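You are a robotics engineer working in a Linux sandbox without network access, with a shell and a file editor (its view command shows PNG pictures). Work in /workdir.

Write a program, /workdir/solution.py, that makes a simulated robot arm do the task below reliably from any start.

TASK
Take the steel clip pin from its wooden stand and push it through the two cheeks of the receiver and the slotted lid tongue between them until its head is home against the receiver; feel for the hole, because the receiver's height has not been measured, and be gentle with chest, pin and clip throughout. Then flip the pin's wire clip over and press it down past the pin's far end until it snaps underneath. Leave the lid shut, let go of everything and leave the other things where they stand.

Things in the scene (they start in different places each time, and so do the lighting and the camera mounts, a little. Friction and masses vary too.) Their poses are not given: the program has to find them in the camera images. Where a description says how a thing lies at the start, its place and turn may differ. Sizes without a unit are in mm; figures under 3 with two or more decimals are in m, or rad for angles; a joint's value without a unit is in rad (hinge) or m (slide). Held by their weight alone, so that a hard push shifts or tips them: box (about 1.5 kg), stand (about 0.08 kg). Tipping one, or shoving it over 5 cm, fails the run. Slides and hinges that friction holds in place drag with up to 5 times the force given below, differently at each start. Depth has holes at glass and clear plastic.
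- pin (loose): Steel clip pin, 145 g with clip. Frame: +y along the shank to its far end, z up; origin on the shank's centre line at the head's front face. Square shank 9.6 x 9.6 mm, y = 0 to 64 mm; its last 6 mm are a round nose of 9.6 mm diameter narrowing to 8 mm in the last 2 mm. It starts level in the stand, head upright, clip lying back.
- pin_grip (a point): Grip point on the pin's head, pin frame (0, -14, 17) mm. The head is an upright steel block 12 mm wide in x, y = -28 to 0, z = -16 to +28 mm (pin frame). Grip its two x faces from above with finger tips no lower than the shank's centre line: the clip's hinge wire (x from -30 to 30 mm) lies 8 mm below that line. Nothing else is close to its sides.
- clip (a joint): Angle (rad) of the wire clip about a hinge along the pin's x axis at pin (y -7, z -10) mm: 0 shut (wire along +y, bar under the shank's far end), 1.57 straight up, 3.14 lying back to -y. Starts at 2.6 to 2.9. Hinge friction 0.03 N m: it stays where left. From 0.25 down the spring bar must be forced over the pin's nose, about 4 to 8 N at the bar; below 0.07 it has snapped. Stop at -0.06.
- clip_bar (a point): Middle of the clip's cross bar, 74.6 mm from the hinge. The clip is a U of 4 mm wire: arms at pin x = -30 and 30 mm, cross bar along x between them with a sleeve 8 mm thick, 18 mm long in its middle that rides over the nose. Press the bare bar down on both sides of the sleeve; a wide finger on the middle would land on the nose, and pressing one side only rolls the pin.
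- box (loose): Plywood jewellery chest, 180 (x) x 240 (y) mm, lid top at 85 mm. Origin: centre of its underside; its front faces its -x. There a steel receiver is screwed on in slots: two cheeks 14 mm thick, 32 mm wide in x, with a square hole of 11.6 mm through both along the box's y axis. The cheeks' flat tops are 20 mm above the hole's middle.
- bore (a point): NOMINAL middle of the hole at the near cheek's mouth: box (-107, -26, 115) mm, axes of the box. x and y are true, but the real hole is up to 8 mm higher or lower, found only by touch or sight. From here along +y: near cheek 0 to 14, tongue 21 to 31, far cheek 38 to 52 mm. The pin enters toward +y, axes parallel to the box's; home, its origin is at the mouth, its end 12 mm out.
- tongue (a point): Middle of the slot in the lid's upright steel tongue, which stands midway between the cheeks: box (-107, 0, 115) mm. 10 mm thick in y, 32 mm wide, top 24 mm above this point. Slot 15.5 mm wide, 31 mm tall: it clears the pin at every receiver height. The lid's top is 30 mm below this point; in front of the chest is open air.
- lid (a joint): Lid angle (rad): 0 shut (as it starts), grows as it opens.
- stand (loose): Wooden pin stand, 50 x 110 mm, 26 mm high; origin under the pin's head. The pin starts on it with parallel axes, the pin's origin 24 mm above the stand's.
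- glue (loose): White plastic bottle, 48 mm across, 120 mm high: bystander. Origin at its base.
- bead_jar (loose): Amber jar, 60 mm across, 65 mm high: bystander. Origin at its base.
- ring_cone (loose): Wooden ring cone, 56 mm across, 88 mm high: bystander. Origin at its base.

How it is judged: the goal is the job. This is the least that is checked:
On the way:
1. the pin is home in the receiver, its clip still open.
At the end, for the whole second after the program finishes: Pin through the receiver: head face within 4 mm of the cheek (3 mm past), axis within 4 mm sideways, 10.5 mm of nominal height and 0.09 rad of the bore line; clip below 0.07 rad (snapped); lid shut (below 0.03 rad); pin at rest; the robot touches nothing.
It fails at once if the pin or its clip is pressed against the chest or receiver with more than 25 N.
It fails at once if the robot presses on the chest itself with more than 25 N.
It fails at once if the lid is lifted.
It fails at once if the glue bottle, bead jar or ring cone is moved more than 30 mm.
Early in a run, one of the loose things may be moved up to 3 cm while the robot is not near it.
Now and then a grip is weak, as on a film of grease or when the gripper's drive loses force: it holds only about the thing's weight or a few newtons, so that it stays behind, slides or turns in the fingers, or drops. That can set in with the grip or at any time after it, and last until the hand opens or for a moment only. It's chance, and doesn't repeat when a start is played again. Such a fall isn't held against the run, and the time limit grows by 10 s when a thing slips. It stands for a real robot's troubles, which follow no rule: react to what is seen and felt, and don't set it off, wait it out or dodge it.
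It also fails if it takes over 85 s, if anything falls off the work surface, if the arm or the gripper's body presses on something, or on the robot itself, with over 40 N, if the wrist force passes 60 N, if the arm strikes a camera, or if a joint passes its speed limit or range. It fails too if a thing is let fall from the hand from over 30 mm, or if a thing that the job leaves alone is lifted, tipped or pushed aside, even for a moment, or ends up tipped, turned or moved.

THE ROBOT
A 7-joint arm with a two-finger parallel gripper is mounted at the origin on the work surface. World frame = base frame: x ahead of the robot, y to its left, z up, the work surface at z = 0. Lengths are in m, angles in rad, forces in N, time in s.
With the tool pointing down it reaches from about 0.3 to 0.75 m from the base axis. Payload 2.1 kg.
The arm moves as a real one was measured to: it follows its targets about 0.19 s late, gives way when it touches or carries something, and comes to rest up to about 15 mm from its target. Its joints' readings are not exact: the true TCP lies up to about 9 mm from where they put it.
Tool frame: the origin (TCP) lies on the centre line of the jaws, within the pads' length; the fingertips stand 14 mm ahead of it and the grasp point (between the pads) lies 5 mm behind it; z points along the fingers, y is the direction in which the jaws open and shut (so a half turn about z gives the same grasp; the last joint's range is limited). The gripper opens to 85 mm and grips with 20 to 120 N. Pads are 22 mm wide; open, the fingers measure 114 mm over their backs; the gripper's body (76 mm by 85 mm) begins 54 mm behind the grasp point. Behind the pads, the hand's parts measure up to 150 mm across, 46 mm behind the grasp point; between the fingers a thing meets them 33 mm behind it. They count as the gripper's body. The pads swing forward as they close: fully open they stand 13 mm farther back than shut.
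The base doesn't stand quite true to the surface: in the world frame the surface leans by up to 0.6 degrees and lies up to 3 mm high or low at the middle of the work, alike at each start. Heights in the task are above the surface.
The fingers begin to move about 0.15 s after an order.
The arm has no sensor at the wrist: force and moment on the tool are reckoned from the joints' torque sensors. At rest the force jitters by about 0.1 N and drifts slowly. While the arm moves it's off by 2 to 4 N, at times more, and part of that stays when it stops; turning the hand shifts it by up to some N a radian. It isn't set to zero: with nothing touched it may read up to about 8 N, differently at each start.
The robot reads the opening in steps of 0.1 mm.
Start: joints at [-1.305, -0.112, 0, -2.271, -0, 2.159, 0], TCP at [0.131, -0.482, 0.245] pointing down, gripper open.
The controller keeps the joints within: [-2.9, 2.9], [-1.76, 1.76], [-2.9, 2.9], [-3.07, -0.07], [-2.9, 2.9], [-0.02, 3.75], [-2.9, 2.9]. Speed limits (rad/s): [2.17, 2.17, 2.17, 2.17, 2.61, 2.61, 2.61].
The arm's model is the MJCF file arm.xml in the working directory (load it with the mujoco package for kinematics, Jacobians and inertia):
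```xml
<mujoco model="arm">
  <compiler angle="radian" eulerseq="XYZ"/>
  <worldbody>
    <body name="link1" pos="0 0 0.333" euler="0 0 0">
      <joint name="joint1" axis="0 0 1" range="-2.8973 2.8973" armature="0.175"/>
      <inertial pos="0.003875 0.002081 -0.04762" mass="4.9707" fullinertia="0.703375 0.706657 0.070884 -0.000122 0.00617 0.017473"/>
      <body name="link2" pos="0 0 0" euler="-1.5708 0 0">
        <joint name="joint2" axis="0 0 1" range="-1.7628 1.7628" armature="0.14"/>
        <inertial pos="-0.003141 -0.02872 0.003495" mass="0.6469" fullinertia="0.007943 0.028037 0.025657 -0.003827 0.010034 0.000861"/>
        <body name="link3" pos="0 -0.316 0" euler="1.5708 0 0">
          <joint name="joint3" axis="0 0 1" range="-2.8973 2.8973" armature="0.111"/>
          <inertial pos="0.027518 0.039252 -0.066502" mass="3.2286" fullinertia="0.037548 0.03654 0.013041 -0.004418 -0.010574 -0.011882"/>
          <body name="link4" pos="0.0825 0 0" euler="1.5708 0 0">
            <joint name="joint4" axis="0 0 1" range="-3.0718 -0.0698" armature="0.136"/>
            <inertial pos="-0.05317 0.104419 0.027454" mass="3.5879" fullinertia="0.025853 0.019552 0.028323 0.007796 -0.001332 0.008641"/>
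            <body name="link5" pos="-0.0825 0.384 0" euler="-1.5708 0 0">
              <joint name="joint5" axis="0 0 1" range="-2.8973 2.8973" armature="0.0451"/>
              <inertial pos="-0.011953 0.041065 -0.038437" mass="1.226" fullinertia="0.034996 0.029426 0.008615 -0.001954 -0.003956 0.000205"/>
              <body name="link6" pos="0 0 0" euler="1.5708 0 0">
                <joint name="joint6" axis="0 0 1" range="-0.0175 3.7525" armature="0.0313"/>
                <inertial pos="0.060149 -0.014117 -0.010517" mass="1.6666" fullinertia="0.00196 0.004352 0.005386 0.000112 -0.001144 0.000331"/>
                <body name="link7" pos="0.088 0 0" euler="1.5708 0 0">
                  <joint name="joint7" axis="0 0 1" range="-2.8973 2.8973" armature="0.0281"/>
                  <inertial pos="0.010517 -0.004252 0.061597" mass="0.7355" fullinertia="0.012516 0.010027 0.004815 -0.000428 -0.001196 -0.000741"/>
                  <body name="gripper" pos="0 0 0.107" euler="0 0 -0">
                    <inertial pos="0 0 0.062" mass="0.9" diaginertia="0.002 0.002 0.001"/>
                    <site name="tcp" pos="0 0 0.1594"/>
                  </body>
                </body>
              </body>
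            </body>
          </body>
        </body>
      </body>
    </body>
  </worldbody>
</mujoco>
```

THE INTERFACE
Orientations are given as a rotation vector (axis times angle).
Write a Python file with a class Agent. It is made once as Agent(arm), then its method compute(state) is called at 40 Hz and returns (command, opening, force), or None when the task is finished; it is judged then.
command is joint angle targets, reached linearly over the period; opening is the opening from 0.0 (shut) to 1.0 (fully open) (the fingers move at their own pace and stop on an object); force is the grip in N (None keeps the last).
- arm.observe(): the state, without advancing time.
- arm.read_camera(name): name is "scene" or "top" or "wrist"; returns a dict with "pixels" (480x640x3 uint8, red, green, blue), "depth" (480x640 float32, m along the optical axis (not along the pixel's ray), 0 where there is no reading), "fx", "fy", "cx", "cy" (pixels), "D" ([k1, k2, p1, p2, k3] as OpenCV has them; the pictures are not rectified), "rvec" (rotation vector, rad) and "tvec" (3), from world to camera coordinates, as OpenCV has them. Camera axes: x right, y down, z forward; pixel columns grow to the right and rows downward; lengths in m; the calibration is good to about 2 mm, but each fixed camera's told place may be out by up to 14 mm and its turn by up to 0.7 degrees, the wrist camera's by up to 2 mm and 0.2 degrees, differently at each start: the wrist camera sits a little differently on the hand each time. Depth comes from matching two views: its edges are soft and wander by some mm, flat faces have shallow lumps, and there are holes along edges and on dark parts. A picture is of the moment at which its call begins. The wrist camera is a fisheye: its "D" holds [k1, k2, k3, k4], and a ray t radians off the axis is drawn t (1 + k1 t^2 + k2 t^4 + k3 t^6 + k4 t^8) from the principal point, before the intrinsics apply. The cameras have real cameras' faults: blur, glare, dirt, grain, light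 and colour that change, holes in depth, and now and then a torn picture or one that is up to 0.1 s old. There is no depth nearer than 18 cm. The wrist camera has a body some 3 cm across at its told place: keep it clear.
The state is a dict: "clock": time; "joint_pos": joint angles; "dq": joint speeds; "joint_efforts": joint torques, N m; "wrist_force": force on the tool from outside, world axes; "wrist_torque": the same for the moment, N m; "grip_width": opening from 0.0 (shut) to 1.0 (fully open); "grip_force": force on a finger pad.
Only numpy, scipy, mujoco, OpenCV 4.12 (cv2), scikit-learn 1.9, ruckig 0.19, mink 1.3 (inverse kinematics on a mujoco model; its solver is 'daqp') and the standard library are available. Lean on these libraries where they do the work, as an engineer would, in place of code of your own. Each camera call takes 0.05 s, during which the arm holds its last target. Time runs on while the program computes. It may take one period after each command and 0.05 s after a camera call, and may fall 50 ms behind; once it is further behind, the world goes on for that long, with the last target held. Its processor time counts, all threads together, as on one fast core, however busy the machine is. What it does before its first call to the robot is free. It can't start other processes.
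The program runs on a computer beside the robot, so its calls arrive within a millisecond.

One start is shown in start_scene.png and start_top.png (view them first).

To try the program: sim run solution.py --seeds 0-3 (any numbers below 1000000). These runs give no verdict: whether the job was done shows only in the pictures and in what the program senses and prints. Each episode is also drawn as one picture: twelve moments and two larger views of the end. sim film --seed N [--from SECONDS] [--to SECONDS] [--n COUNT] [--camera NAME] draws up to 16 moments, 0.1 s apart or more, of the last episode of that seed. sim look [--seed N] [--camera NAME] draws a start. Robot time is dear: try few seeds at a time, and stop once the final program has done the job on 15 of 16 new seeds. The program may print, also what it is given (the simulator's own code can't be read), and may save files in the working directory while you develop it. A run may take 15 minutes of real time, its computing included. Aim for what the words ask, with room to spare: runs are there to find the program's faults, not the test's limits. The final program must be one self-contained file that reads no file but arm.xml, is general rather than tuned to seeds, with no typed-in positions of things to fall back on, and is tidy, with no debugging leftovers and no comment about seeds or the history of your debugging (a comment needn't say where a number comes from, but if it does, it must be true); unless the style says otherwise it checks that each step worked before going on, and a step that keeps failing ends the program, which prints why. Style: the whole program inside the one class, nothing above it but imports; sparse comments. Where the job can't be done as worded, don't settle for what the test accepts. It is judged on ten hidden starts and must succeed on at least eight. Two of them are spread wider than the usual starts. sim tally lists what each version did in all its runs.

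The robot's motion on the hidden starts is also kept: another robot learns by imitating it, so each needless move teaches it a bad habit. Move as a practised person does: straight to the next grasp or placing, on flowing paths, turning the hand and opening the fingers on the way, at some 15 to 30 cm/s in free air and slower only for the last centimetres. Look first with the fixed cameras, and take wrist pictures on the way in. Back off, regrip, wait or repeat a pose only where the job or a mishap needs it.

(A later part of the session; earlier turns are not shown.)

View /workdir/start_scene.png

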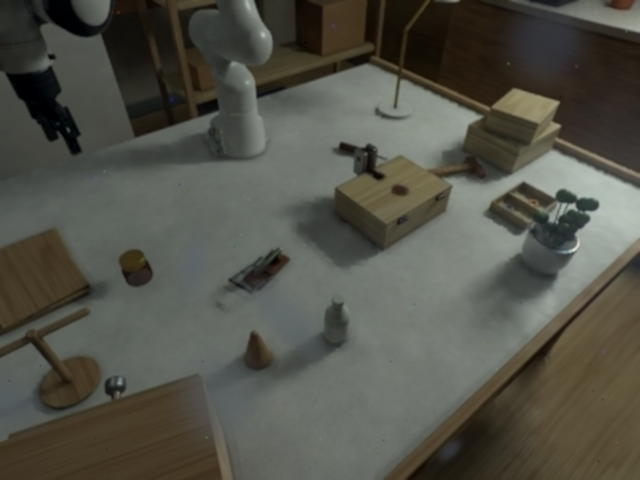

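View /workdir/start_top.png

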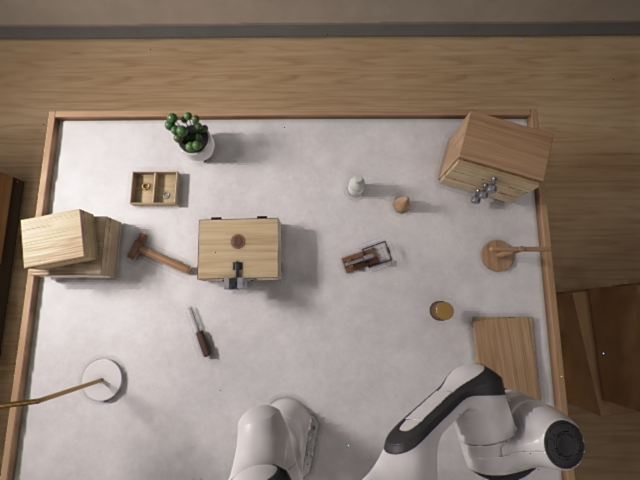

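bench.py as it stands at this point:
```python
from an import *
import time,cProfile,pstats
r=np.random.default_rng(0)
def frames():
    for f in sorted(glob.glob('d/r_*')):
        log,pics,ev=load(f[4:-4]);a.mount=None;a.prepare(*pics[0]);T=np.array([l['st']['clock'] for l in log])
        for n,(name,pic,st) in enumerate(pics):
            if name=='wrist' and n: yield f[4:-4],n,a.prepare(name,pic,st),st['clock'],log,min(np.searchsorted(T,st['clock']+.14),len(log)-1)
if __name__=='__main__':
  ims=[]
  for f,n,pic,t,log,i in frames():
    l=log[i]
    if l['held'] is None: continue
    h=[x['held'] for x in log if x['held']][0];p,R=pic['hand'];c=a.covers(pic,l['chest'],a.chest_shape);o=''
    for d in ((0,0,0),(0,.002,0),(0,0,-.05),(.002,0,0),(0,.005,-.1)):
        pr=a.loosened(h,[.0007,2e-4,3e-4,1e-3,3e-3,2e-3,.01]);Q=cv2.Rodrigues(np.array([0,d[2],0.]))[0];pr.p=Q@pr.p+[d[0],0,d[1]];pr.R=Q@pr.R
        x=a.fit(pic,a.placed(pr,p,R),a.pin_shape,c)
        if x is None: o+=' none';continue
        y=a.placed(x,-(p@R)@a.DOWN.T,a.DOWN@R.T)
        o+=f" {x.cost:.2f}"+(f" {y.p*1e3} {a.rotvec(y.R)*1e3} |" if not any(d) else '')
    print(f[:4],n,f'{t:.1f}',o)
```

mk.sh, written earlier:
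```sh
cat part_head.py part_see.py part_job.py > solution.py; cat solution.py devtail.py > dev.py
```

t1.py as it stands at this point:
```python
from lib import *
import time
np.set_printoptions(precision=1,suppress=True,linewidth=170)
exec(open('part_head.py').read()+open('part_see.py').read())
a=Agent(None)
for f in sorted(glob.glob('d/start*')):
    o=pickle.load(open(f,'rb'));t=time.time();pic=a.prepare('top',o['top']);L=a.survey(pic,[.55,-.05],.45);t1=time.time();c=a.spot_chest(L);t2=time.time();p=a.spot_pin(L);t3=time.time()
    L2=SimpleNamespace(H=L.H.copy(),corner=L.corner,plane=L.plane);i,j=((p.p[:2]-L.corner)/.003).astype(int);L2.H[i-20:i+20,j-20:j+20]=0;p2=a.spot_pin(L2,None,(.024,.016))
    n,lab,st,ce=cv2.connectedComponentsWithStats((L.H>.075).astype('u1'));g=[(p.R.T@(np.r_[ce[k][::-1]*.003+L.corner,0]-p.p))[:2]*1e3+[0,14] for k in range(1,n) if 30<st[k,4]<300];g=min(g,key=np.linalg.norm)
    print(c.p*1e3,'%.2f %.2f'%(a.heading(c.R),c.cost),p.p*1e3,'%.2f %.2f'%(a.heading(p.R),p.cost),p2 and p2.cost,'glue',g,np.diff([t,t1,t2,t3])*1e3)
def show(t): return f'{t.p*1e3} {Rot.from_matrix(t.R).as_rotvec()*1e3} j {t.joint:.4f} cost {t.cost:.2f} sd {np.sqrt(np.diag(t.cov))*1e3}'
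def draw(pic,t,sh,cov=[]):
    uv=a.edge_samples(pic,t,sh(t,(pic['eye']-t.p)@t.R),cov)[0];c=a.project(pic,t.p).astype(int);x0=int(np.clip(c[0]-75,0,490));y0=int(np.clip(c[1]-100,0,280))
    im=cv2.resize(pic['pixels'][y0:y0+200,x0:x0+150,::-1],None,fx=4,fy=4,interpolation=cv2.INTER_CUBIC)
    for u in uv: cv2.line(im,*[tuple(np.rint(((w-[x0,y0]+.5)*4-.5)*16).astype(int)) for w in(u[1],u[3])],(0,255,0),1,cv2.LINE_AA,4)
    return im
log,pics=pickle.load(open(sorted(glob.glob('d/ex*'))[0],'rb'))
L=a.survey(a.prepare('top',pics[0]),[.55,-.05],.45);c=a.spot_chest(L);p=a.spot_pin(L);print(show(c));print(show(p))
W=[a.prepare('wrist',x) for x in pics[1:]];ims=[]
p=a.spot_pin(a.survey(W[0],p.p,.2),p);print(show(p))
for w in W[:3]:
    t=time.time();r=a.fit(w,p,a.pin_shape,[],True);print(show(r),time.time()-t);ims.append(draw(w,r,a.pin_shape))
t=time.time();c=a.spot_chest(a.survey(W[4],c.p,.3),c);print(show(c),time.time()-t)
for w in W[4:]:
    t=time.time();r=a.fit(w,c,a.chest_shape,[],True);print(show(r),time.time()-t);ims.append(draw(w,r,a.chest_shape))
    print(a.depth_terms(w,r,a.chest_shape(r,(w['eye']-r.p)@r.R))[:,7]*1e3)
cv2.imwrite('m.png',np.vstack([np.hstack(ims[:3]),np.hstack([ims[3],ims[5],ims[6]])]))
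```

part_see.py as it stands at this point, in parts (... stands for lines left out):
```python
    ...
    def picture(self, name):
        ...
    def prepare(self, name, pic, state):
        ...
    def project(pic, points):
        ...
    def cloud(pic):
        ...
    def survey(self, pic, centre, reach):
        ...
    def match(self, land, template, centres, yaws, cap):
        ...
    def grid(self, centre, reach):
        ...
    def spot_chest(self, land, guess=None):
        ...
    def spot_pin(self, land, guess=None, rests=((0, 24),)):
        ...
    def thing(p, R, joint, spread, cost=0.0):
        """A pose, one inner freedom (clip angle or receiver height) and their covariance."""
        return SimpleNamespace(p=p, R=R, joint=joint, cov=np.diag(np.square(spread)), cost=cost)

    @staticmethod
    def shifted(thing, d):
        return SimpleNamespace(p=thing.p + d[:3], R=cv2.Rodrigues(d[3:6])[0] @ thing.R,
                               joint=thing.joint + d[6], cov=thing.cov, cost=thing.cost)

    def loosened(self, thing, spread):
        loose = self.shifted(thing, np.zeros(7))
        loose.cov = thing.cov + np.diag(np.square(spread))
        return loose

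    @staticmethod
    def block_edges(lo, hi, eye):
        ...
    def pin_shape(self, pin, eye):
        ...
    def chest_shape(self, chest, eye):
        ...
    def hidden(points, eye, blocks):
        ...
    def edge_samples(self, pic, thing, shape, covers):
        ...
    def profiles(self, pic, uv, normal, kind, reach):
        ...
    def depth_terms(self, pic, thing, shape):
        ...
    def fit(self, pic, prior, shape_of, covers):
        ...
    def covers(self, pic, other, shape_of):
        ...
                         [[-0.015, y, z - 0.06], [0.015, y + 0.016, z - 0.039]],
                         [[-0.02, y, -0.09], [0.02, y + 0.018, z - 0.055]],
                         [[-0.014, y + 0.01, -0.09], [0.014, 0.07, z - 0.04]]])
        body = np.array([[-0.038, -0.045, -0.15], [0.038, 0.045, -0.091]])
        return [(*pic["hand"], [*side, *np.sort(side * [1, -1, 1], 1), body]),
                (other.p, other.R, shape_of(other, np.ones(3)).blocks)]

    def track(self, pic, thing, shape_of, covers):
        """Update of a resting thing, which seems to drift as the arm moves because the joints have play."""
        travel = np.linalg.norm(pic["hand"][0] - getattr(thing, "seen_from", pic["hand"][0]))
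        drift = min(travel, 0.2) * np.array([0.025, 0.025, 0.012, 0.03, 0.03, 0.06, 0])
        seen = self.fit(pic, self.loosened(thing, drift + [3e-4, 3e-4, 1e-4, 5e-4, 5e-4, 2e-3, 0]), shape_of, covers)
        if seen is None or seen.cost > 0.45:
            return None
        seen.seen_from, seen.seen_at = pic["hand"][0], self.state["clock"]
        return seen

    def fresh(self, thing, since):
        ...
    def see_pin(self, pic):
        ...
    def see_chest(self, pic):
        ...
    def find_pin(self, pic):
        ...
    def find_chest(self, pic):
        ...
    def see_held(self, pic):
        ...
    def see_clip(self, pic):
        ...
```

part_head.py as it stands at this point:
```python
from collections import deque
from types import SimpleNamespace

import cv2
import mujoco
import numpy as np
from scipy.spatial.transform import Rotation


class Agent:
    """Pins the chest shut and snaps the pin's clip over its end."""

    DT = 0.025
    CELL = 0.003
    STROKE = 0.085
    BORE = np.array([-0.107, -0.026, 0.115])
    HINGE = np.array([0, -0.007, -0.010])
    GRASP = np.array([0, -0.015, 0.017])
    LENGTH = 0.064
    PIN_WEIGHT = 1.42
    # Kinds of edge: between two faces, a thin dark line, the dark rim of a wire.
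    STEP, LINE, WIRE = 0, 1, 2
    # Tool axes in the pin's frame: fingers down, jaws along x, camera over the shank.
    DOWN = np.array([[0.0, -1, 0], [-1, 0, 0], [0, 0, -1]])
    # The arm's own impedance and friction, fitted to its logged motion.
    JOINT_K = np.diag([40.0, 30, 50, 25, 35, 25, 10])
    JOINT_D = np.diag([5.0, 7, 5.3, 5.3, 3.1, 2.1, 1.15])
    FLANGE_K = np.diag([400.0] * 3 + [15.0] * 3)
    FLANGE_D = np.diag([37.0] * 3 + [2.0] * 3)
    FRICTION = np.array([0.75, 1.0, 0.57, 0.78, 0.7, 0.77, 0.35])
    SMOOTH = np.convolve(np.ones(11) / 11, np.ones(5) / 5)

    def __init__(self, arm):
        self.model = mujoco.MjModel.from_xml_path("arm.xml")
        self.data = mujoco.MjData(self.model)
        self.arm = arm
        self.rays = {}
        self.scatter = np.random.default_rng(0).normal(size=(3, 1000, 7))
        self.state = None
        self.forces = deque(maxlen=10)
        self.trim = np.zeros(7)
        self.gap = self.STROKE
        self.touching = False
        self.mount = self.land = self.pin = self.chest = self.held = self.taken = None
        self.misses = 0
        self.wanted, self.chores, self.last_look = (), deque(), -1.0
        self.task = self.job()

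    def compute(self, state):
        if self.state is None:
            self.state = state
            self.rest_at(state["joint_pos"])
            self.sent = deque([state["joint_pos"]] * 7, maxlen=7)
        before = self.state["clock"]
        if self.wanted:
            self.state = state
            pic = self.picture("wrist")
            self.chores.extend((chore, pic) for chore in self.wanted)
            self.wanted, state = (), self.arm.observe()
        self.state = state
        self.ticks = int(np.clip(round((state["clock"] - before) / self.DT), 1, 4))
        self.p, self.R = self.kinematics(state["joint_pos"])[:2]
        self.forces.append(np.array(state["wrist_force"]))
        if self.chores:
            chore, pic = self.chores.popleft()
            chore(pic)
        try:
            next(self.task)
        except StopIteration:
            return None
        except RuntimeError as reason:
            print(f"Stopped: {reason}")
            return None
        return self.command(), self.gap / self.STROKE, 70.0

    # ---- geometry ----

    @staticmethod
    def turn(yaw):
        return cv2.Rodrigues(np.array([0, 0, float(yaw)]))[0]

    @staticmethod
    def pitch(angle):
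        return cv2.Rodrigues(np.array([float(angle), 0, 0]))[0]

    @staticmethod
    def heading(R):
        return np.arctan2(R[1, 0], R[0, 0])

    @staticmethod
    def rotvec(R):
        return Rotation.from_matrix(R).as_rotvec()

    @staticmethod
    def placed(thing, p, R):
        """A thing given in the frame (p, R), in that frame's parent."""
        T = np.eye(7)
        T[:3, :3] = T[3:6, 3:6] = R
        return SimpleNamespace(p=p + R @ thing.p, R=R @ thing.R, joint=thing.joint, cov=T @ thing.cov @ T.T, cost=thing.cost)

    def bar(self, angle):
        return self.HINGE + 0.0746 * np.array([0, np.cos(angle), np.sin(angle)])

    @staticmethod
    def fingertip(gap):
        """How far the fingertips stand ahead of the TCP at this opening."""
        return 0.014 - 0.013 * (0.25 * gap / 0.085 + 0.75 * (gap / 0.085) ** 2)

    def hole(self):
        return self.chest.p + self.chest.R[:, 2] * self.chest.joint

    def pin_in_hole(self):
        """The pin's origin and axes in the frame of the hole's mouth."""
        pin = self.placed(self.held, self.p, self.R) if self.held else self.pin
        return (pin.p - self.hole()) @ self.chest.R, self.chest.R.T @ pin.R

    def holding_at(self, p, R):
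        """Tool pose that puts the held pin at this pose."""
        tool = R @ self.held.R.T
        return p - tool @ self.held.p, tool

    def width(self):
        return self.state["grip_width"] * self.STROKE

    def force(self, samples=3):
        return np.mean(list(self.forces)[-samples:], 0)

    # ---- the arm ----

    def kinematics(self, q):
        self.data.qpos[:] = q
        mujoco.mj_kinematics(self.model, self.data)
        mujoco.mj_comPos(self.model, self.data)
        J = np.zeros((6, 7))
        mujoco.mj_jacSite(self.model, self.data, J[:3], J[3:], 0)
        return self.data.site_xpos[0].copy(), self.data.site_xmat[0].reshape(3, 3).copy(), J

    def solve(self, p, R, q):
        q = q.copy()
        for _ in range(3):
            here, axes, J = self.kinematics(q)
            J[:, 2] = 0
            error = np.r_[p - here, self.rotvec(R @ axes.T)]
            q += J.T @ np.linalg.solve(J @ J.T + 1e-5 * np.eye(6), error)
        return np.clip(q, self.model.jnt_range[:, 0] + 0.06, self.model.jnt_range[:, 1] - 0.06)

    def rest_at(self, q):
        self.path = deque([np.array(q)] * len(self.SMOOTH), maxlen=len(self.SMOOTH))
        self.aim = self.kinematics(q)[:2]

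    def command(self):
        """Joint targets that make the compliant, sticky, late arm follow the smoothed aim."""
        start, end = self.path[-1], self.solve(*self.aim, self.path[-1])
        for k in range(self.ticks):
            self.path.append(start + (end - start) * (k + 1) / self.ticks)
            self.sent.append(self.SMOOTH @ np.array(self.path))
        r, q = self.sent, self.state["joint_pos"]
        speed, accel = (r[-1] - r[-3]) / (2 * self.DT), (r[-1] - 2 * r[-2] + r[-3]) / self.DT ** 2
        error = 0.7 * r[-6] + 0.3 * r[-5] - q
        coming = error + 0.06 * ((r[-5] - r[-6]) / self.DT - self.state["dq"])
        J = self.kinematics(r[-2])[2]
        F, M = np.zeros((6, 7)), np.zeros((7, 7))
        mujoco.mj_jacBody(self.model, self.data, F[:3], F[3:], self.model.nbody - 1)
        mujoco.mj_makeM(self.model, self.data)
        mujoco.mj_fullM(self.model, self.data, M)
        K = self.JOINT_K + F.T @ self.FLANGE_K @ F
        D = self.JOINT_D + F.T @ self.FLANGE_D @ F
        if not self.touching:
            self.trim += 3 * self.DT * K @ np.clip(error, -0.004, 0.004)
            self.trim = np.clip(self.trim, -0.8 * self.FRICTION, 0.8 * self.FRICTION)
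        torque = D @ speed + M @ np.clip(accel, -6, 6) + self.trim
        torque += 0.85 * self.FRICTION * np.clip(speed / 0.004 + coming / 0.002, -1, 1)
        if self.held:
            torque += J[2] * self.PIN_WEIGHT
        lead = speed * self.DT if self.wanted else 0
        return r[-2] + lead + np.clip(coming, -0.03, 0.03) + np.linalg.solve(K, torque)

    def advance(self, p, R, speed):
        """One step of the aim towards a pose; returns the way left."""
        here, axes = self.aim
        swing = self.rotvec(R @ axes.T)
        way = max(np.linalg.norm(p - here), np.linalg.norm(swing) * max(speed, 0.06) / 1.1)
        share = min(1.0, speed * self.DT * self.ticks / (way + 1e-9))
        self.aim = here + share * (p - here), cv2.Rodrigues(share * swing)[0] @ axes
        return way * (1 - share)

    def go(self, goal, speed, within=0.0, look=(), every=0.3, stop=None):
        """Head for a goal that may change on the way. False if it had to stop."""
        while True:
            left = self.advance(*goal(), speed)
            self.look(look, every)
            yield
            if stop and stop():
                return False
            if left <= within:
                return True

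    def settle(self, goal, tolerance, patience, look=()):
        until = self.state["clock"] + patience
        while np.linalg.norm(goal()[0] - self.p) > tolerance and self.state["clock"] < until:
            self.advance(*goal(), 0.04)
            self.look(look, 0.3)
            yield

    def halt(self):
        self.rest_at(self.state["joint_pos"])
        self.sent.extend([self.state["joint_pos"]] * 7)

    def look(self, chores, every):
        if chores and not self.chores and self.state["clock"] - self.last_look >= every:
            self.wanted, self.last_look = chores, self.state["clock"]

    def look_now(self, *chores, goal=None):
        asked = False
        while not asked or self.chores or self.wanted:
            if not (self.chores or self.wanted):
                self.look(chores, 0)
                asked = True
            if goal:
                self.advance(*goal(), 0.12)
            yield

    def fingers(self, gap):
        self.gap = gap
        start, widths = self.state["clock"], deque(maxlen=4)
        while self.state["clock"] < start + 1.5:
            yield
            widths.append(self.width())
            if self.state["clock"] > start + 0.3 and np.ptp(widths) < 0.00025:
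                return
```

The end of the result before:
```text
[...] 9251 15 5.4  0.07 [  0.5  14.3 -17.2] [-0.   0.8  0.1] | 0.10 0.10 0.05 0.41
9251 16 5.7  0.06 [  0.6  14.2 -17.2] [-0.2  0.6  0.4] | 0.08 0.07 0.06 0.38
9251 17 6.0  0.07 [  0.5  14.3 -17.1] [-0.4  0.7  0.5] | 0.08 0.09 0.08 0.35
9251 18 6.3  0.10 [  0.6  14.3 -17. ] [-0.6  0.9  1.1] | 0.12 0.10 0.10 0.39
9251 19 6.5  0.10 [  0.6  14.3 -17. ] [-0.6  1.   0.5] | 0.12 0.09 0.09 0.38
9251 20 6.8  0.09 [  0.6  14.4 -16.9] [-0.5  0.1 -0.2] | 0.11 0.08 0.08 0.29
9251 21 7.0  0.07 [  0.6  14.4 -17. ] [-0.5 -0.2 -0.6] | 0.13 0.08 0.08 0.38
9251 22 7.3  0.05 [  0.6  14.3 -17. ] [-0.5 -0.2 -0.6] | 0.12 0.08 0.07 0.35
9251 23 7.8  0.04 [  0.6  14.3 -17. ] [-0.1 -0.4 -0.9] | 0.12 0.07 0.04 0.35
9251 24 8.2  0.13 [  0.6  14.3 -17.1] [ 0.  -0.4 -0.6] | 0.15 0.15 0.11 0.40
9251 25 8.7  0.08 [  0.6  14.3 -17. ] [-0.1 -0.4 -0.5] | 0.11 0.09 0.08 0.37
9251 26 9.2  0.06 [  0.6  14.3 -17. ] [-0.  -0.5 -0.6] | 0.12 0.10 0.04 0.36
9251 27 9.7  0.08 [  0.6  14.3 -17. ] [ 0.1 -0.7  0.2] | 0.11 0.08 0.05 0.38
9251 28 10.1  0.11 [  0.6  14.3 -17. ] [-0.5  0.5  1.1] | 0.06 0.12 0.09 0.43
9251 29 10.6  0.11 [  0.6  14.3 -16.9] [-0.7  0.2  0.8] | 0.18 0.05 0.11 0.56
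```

```bash
cd /workdir; python - <<'E'
s=open('part_see.py').read()
def rep(a,b):
    global s
    assert a in s,a
    s=s.replace(a,b)
i=s.index('    def track(');s=s[:i]+'''    def acquire(self, pic, thing, shape_of, covers, spread, joints):
        """Fit from a rough pose, starting over from each result and from several values of the joint."""
        best = None
        for joint in joints:
            start = best or thing
            seen = self.fit(pic, self.thing(start.p, thing.R, joint, spread), shape_of, covers)
            if seen and (best is None or seen.cost < best.cost):
                best = seen
                if best.cost < 0.14:
                    break
        return best

    def track(self, pic, thing, shape_of, covers, spread, joints):
        """Update of a resting thing, which seems to drift as the arm moves because the joints have play."""
        seen = None
        if thing.seen_at is not None:
            travel = min(np.linalg.norm(pic["hand"][0] - thing.seen_from), 0.2)
            drift = travel * np.array([0.03, 0.03, 0.012, 0.03, 0.03, 0.06, 0]) + [4e-4, 4e-4, 1e-4, 5e-4, 5e-4, 2e-3, 0]
            seen = self.fit(pic, self.loosened(thing, drift), shape_of, covers)
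            joints = joints[:1]
        if seen is None or seen.cost > 0.22:
            anew = self.acquire(pic, thing, shape_of, covers, spread, joints)
            if anew and (seen is None or anew.cost < seen.cost - 0.08):
                seen = anew
        if seen is None or seen.cost > 0.4:
            return thing
        seen.seen_from, seen.seen_at = pic["hand"][0], self.state["clock"]
        return seen

    @staticmethod
    def fresh(thing, since):
        return thing.seen_at is not None and thing.seen_at >= since

    def see_pin(self, pic):
        tilt = 0.005 if self.on_stand else 0.04
        self.pin = self.track(pic, self.pin, self.pin_shape, self.covers(pic, self.chest, self.chest_shape),
                              [0.003, 0.003, 0.002, tilt, tilt, 0.05, 0.1], self.pin.joint + np.array([0, -0.1, 0.1]))

    def see_chest(self, pic):
        pin = self.placed(self.held, *pic["hand"]) if self.held else self.pin
        self.chest = self.track(pic, self.chest, self.chest_shape, self.covers(pic, pin, self.pin_shape),
                                [0.004, 0.004, 0.002, 0.005, 0.005, 0.03, 0.005], (0, 0.005, -0.005))

    def find_pin(self, pic):
        land = self.survey(pic, self.pin.p, 0.2)
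        self.pin = land and self.spot_pin(land, self.pin) or self.pin

    def find_chest(self, pic):
        land = self.survey(pic, self.chest.p + [0.06, -0.05, 0], 0.25)
        self.chest = land and self.spot_chest(land, self.chest) or self.chest

    def see_held(self, pic):
        """Any slide or turn between the fingers shows as a shift of the pin along the picture."""
        if self.held:
            p, R = pic["hand"]
            prior = self.placed(self.loosened(self.held, [0.001, 2e-4, 0, 0, 0, 2e-3, 0.01]), p, R)
            seen = self.fit(pic, prior, self.pin_shape, self.covers(pic, self.chest, self.chest_shape))
            if seen:
                self.shifts.append(np.inf if seen.cost > 0.33 else abs((seen.p - prior.p) @ prior.R[:, 1]))

    def see_seated(self, pic, angles=None):
        """The pin in the receiver: how far it is in, and its clip's angle."""
        covers = self.covers(pic, self.chest, self.chest_shape)
        best = None
        for angle in angles or (self.pin.joint,):
            prior = self.thing(np.array([0, self.seated, -0.0007]), self.pitch(0.025), angle,
                               [0.0006, 0.002, 0.0005, 0.012, 0.015, 0.012, 0.12])
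            if self.seated < -0.02:
                prior = self.loosened(prior, [0.001, 0.002, 0.003, 0.06, 0.02, 0.04, 0])
            seen = self.fit(pic, self.placed(prior, self.hole(), self.chest.R), self.pin_shape, covers)
            if seen and seen.cost < (best.cost if best else 0.35):
                best = seen
                if best.cost < 0.15:
                    break
        if best:
            self.pin, best.seen_at, best.seen_from = best, self.state["clock"], pic["hand"][0]
            self.seated = self.pin_in_hole()[0][1]

'''
rep("cov=np.diag(np.square(spread)), cost=cost)","cov=np.diag(np.square(spread)), cost=cost,\n                               seen_at=None, seen_from=None)")
rep('''        return SimpleNamespace(p=thing.p + d[:3], R=cv2.Rodrigues(d[3:6])[0] @ thing.R,
                               joint=thing.joint + d[6], cov=thing.cov, cost=thing.cost)''','''        new = copy(thing)
        new.p, new.R, new.joint = thing.p + d[:3], cv2.Rodrigues(d[3:6])[0] @ thing.R, thing.joint + d[6]
        return new''')
rep("loose = self.shifted(thing, np.zeros(7))","loose = copy(thing)")
rep("    def loosened(self, thing","    @staticmethod\n    def loosened(thing")
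open('part_see.py','w').write(s)
s=open('part_head.py').read()
rep("from types","from copy import copy\nfrom types")
rep("        return SimpleNamespace(p=p + R @ thing.p, R=R @ thing.R, joint=thing.joint, cov=T @ thing.cov @ T.T, cost=thing.cost)","        new = copy(thing)\n        new.p, new.R, new.cov = p + R @ thing.p, R @ thing.R, T @ thing.cov @ T.T\n        return new")
rep("        self.misses = 0\n","        self.on_stand, self.seated = True, None\n        self.shifts = deque(maxlen=2)\n")
open('part_head.py','w').write(s)
E
sh mk.sh; cat > b2.py <<'E'
from bench import *
cases=[];done=set()
for f,n,pic,t,log,i in frames():
    l=log[i];a.state=l['st']
    for k,cond in(('pin',n==2),('chest',l['held'] is not None and l['chest'] is not log[0]['chest'])):
        if cond and (f,k) not in done:
            done.add((f,k))
            if k=='pin': later=[x['pin'] for x in log if x['held']][0];cov=a.covers(pic,l['chest'],a.chest_shape);co=a.spot_pin(a.survey(pic,log[0]['pin'].p,.2),log[0]['pin']);sp=[.003,.003,.002,.005,.005,.05,.1];js=2.75+np.array([0,-.1,.1])
            else: later=[x['chest'] for x in log if x['held']][-1];cov=a.covers(pic,a.placed(l['held'],*pic['hand']),a.pin_shape);co=a.spot_chest(a.survey(pic,log[0]['chest'].p+[.06,-.05,0],.25),log[0]['chest']);sp=[.004,.004,.002,.005,.005,.03,.005];js=(0,.005,-.005)
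            sh=getattr(a,k+'_shape');tr=a.fit(pic,a.thing(later.p,later.R,later.joint,[.002]*3+[.005,.005,.01,.0003 if k=='chest' else .02]),sh,cov)
            cases.append((f,k,pic,co,tr,sh,cov,sp,js))
def run():
  for f,k,pic,co,tr,sh,cov,sp,js in cases:
    t=time.process_time();x=a.acquire(pic,co,sh,cov,sp,js);t=time.process_time()-t;ok=0
    for j in range(10):
        y=a.acquire(pic,a.shifted(co,r.normal(0,1,7)*[.002,.002,0,0,0,.015,0]),sh,cov,sp,js);ok+=np.linalg.norm(y.p-tr.p)<.0015 and abs(y.joint-tr.joint)<(.0015 if k=='chest' else .06)
    print(f[:4],k,'coarse',(co.p-tr.p)@tr.R*1e3,'%.0f'%(a.heading(co.R@tr.R.T)*1e3),'truth %.2f'%tr.cost,'got',(x.p-tr.p)@tr.R*1e3,'%.1f %.2f'%((x.joint-tr.joint)*1e3,x.cost),'%.0fms'%(t*1e3),ok)
if __name__=='__main__':
  cProfile.run('run()','prof');pstats.Stats('prof').sort_stats('cumtime').print_stats(18)
E
OMP_NUM_THREADS=1 python b2.py | cut -c1-150
```

```text
3570 pin coarse [ 2.5 -3.3  0.1] 54 truth 0.40 got [-0.2  0.1  0. ] -50.6 0.34 61ms 8
3570 chest coarse [-1.7 -1.8  0.2] -19 truth 0.26 got [-0.1 -0.1 -0.1] 0.4 0.25 69ms 10
6711 pin coarse [ -7.  -10.6   0.5] -28 truth 0.28 got [ 1.2 -0.1 -2.7] -88.5 0.20 72ms 0
6711 chest coarse [-5.6 -5.  -0.4] 46 truth 0.08 got [-0.4 -1.4 -0.2] 2.8 0.08 40ms 0
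7802 pin coarse [-0.4 -1.6  0. ] -61 truth 0.16 got [-0.   0.1 -0.3] -40.0 0.15 67ms 8
7802 chest coarse [-4.9  0.8  0.1] -18 truth 0.06 got [-0.   0.   0.1] -0.3 0.06 14ms 10
8811 pin coarse [ 3.5 -5.8  0.1] 22 truth 0.22 got [-0.1  0.2  0. ] -26.3 0.18 61ms 9
8811 chest coarse [-3.8  0.7 -0.3] -44 truth 0.08 got [-0.1 -0.3  0. ] 1.0 0.08 14ms 10
8902 pin coarse [ 2.  -2.9  0.3] 30 truth 0.30 got [-0.1 -0.2 -0.1] -13.3 0.28 63ms 10
8902 chest coarse [-2.8  0.4  0.2] -44 truth 0.20 got [-0.1  0.1  0.1] -0.3 0.18 64ms 10
9251 pin coarse [ 1.4 -2.3  0. ] -19 truth 0.17 got [ 0.   0.  -0.1] -35.7 0.15 63ms 10
9251 chest coarse [-1.1  0.7 -0.7] -2 truth 0.12 got [ 0.  -0.1 -0.4] 1.0 0.13 13ms 10
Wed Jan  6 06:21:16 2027    prof

         1071511 function calls (1071439 primitive calls) in 6.385 seconds

   Ordered by: cumulative time
   List reduced from 209 to 18 due to restriction <18>

   ncalls  tottime  percall  cumtime  percall filename:lineno(function)
        1    0.000    0.000    6.385    6.385 {built-in method builtins.exec}
        1    0.000    0.000    6.385    6.385 <string>:1(<module>)
        1    0.012    0.012    6.385    6.385 /workdir/b2.py:12(run)
      132    0.010    0.000    6.355    0.048 /workdir/solution.py:558(acquire)
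      311    1.293    0.004    6.331    0.020 /workdir/solution.py:504(fit)
      622    0.416    0.001    1.308    0.002 /workdir/solution.py:472(profiles)
      622    0.259    0.000    1.121    0.002 /workdir/solution.py:450(edge_samples)
      311    0.623    0.002    1.035    0.003 /workdir/solution.py:489(depth_terms)
    22431    0.762    0.000    0.762    0.000 {method 'reduce' of 'numpy.ufunc' objects}
      594    0.099    0.000    0.511    0.001 /workdir/solution.py:403(pin_shape)
     1866    0.123    0.000    0.360    0.000 /workdir/solution.py:442(hidden)
     3550    0.007    0.000    0.358    0.000 {method 'mean' of 'numpy.ndarray' objects}
      622    0.329    0.001    0.329    0.001 {remap}
    18074    0.240    0.000    0.240    0.000 {method 'astype' of 'numpy.ndarray' objects}
```

```bash
cd /workdir; python - <<'E'
from b2 import *
ims=[];hs=[]
for f,k,pic,co,tr,sh,cov,sp,js in cases:
    if k=='pin':
        x=a.acquire(pic,co,sh,cov,sp,js);ims.append(draw(pic,x,sh,cov,f[:4]+' %.2f'%x.cost))
        L=a.survey(pic,tr.p,.1);h=cv2.applyColorMap(np.clip((L.H+.005)/.065*255,0,255).astype('u1'),cv2.COLORMAP_TURBO);h[L.H==-1]=0;h=cv2.resize(h[::-1,::-1],(360,360),interpolation=0);hs.append(np.vstack([h,np.zeros((240,360,3),'u1')]))
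for f,k,pic,co,tr,sh,cov,sp,js in cases:
    if k!='pin': x=a.acquire(pic,co,sh,cov,sp,js);ims.append(draw(pic,x,sh,cov,f[:4]+' %.2f'%x.cost))
sheet(ims+hs,'m.png')
E
```

View /workdir/m.png

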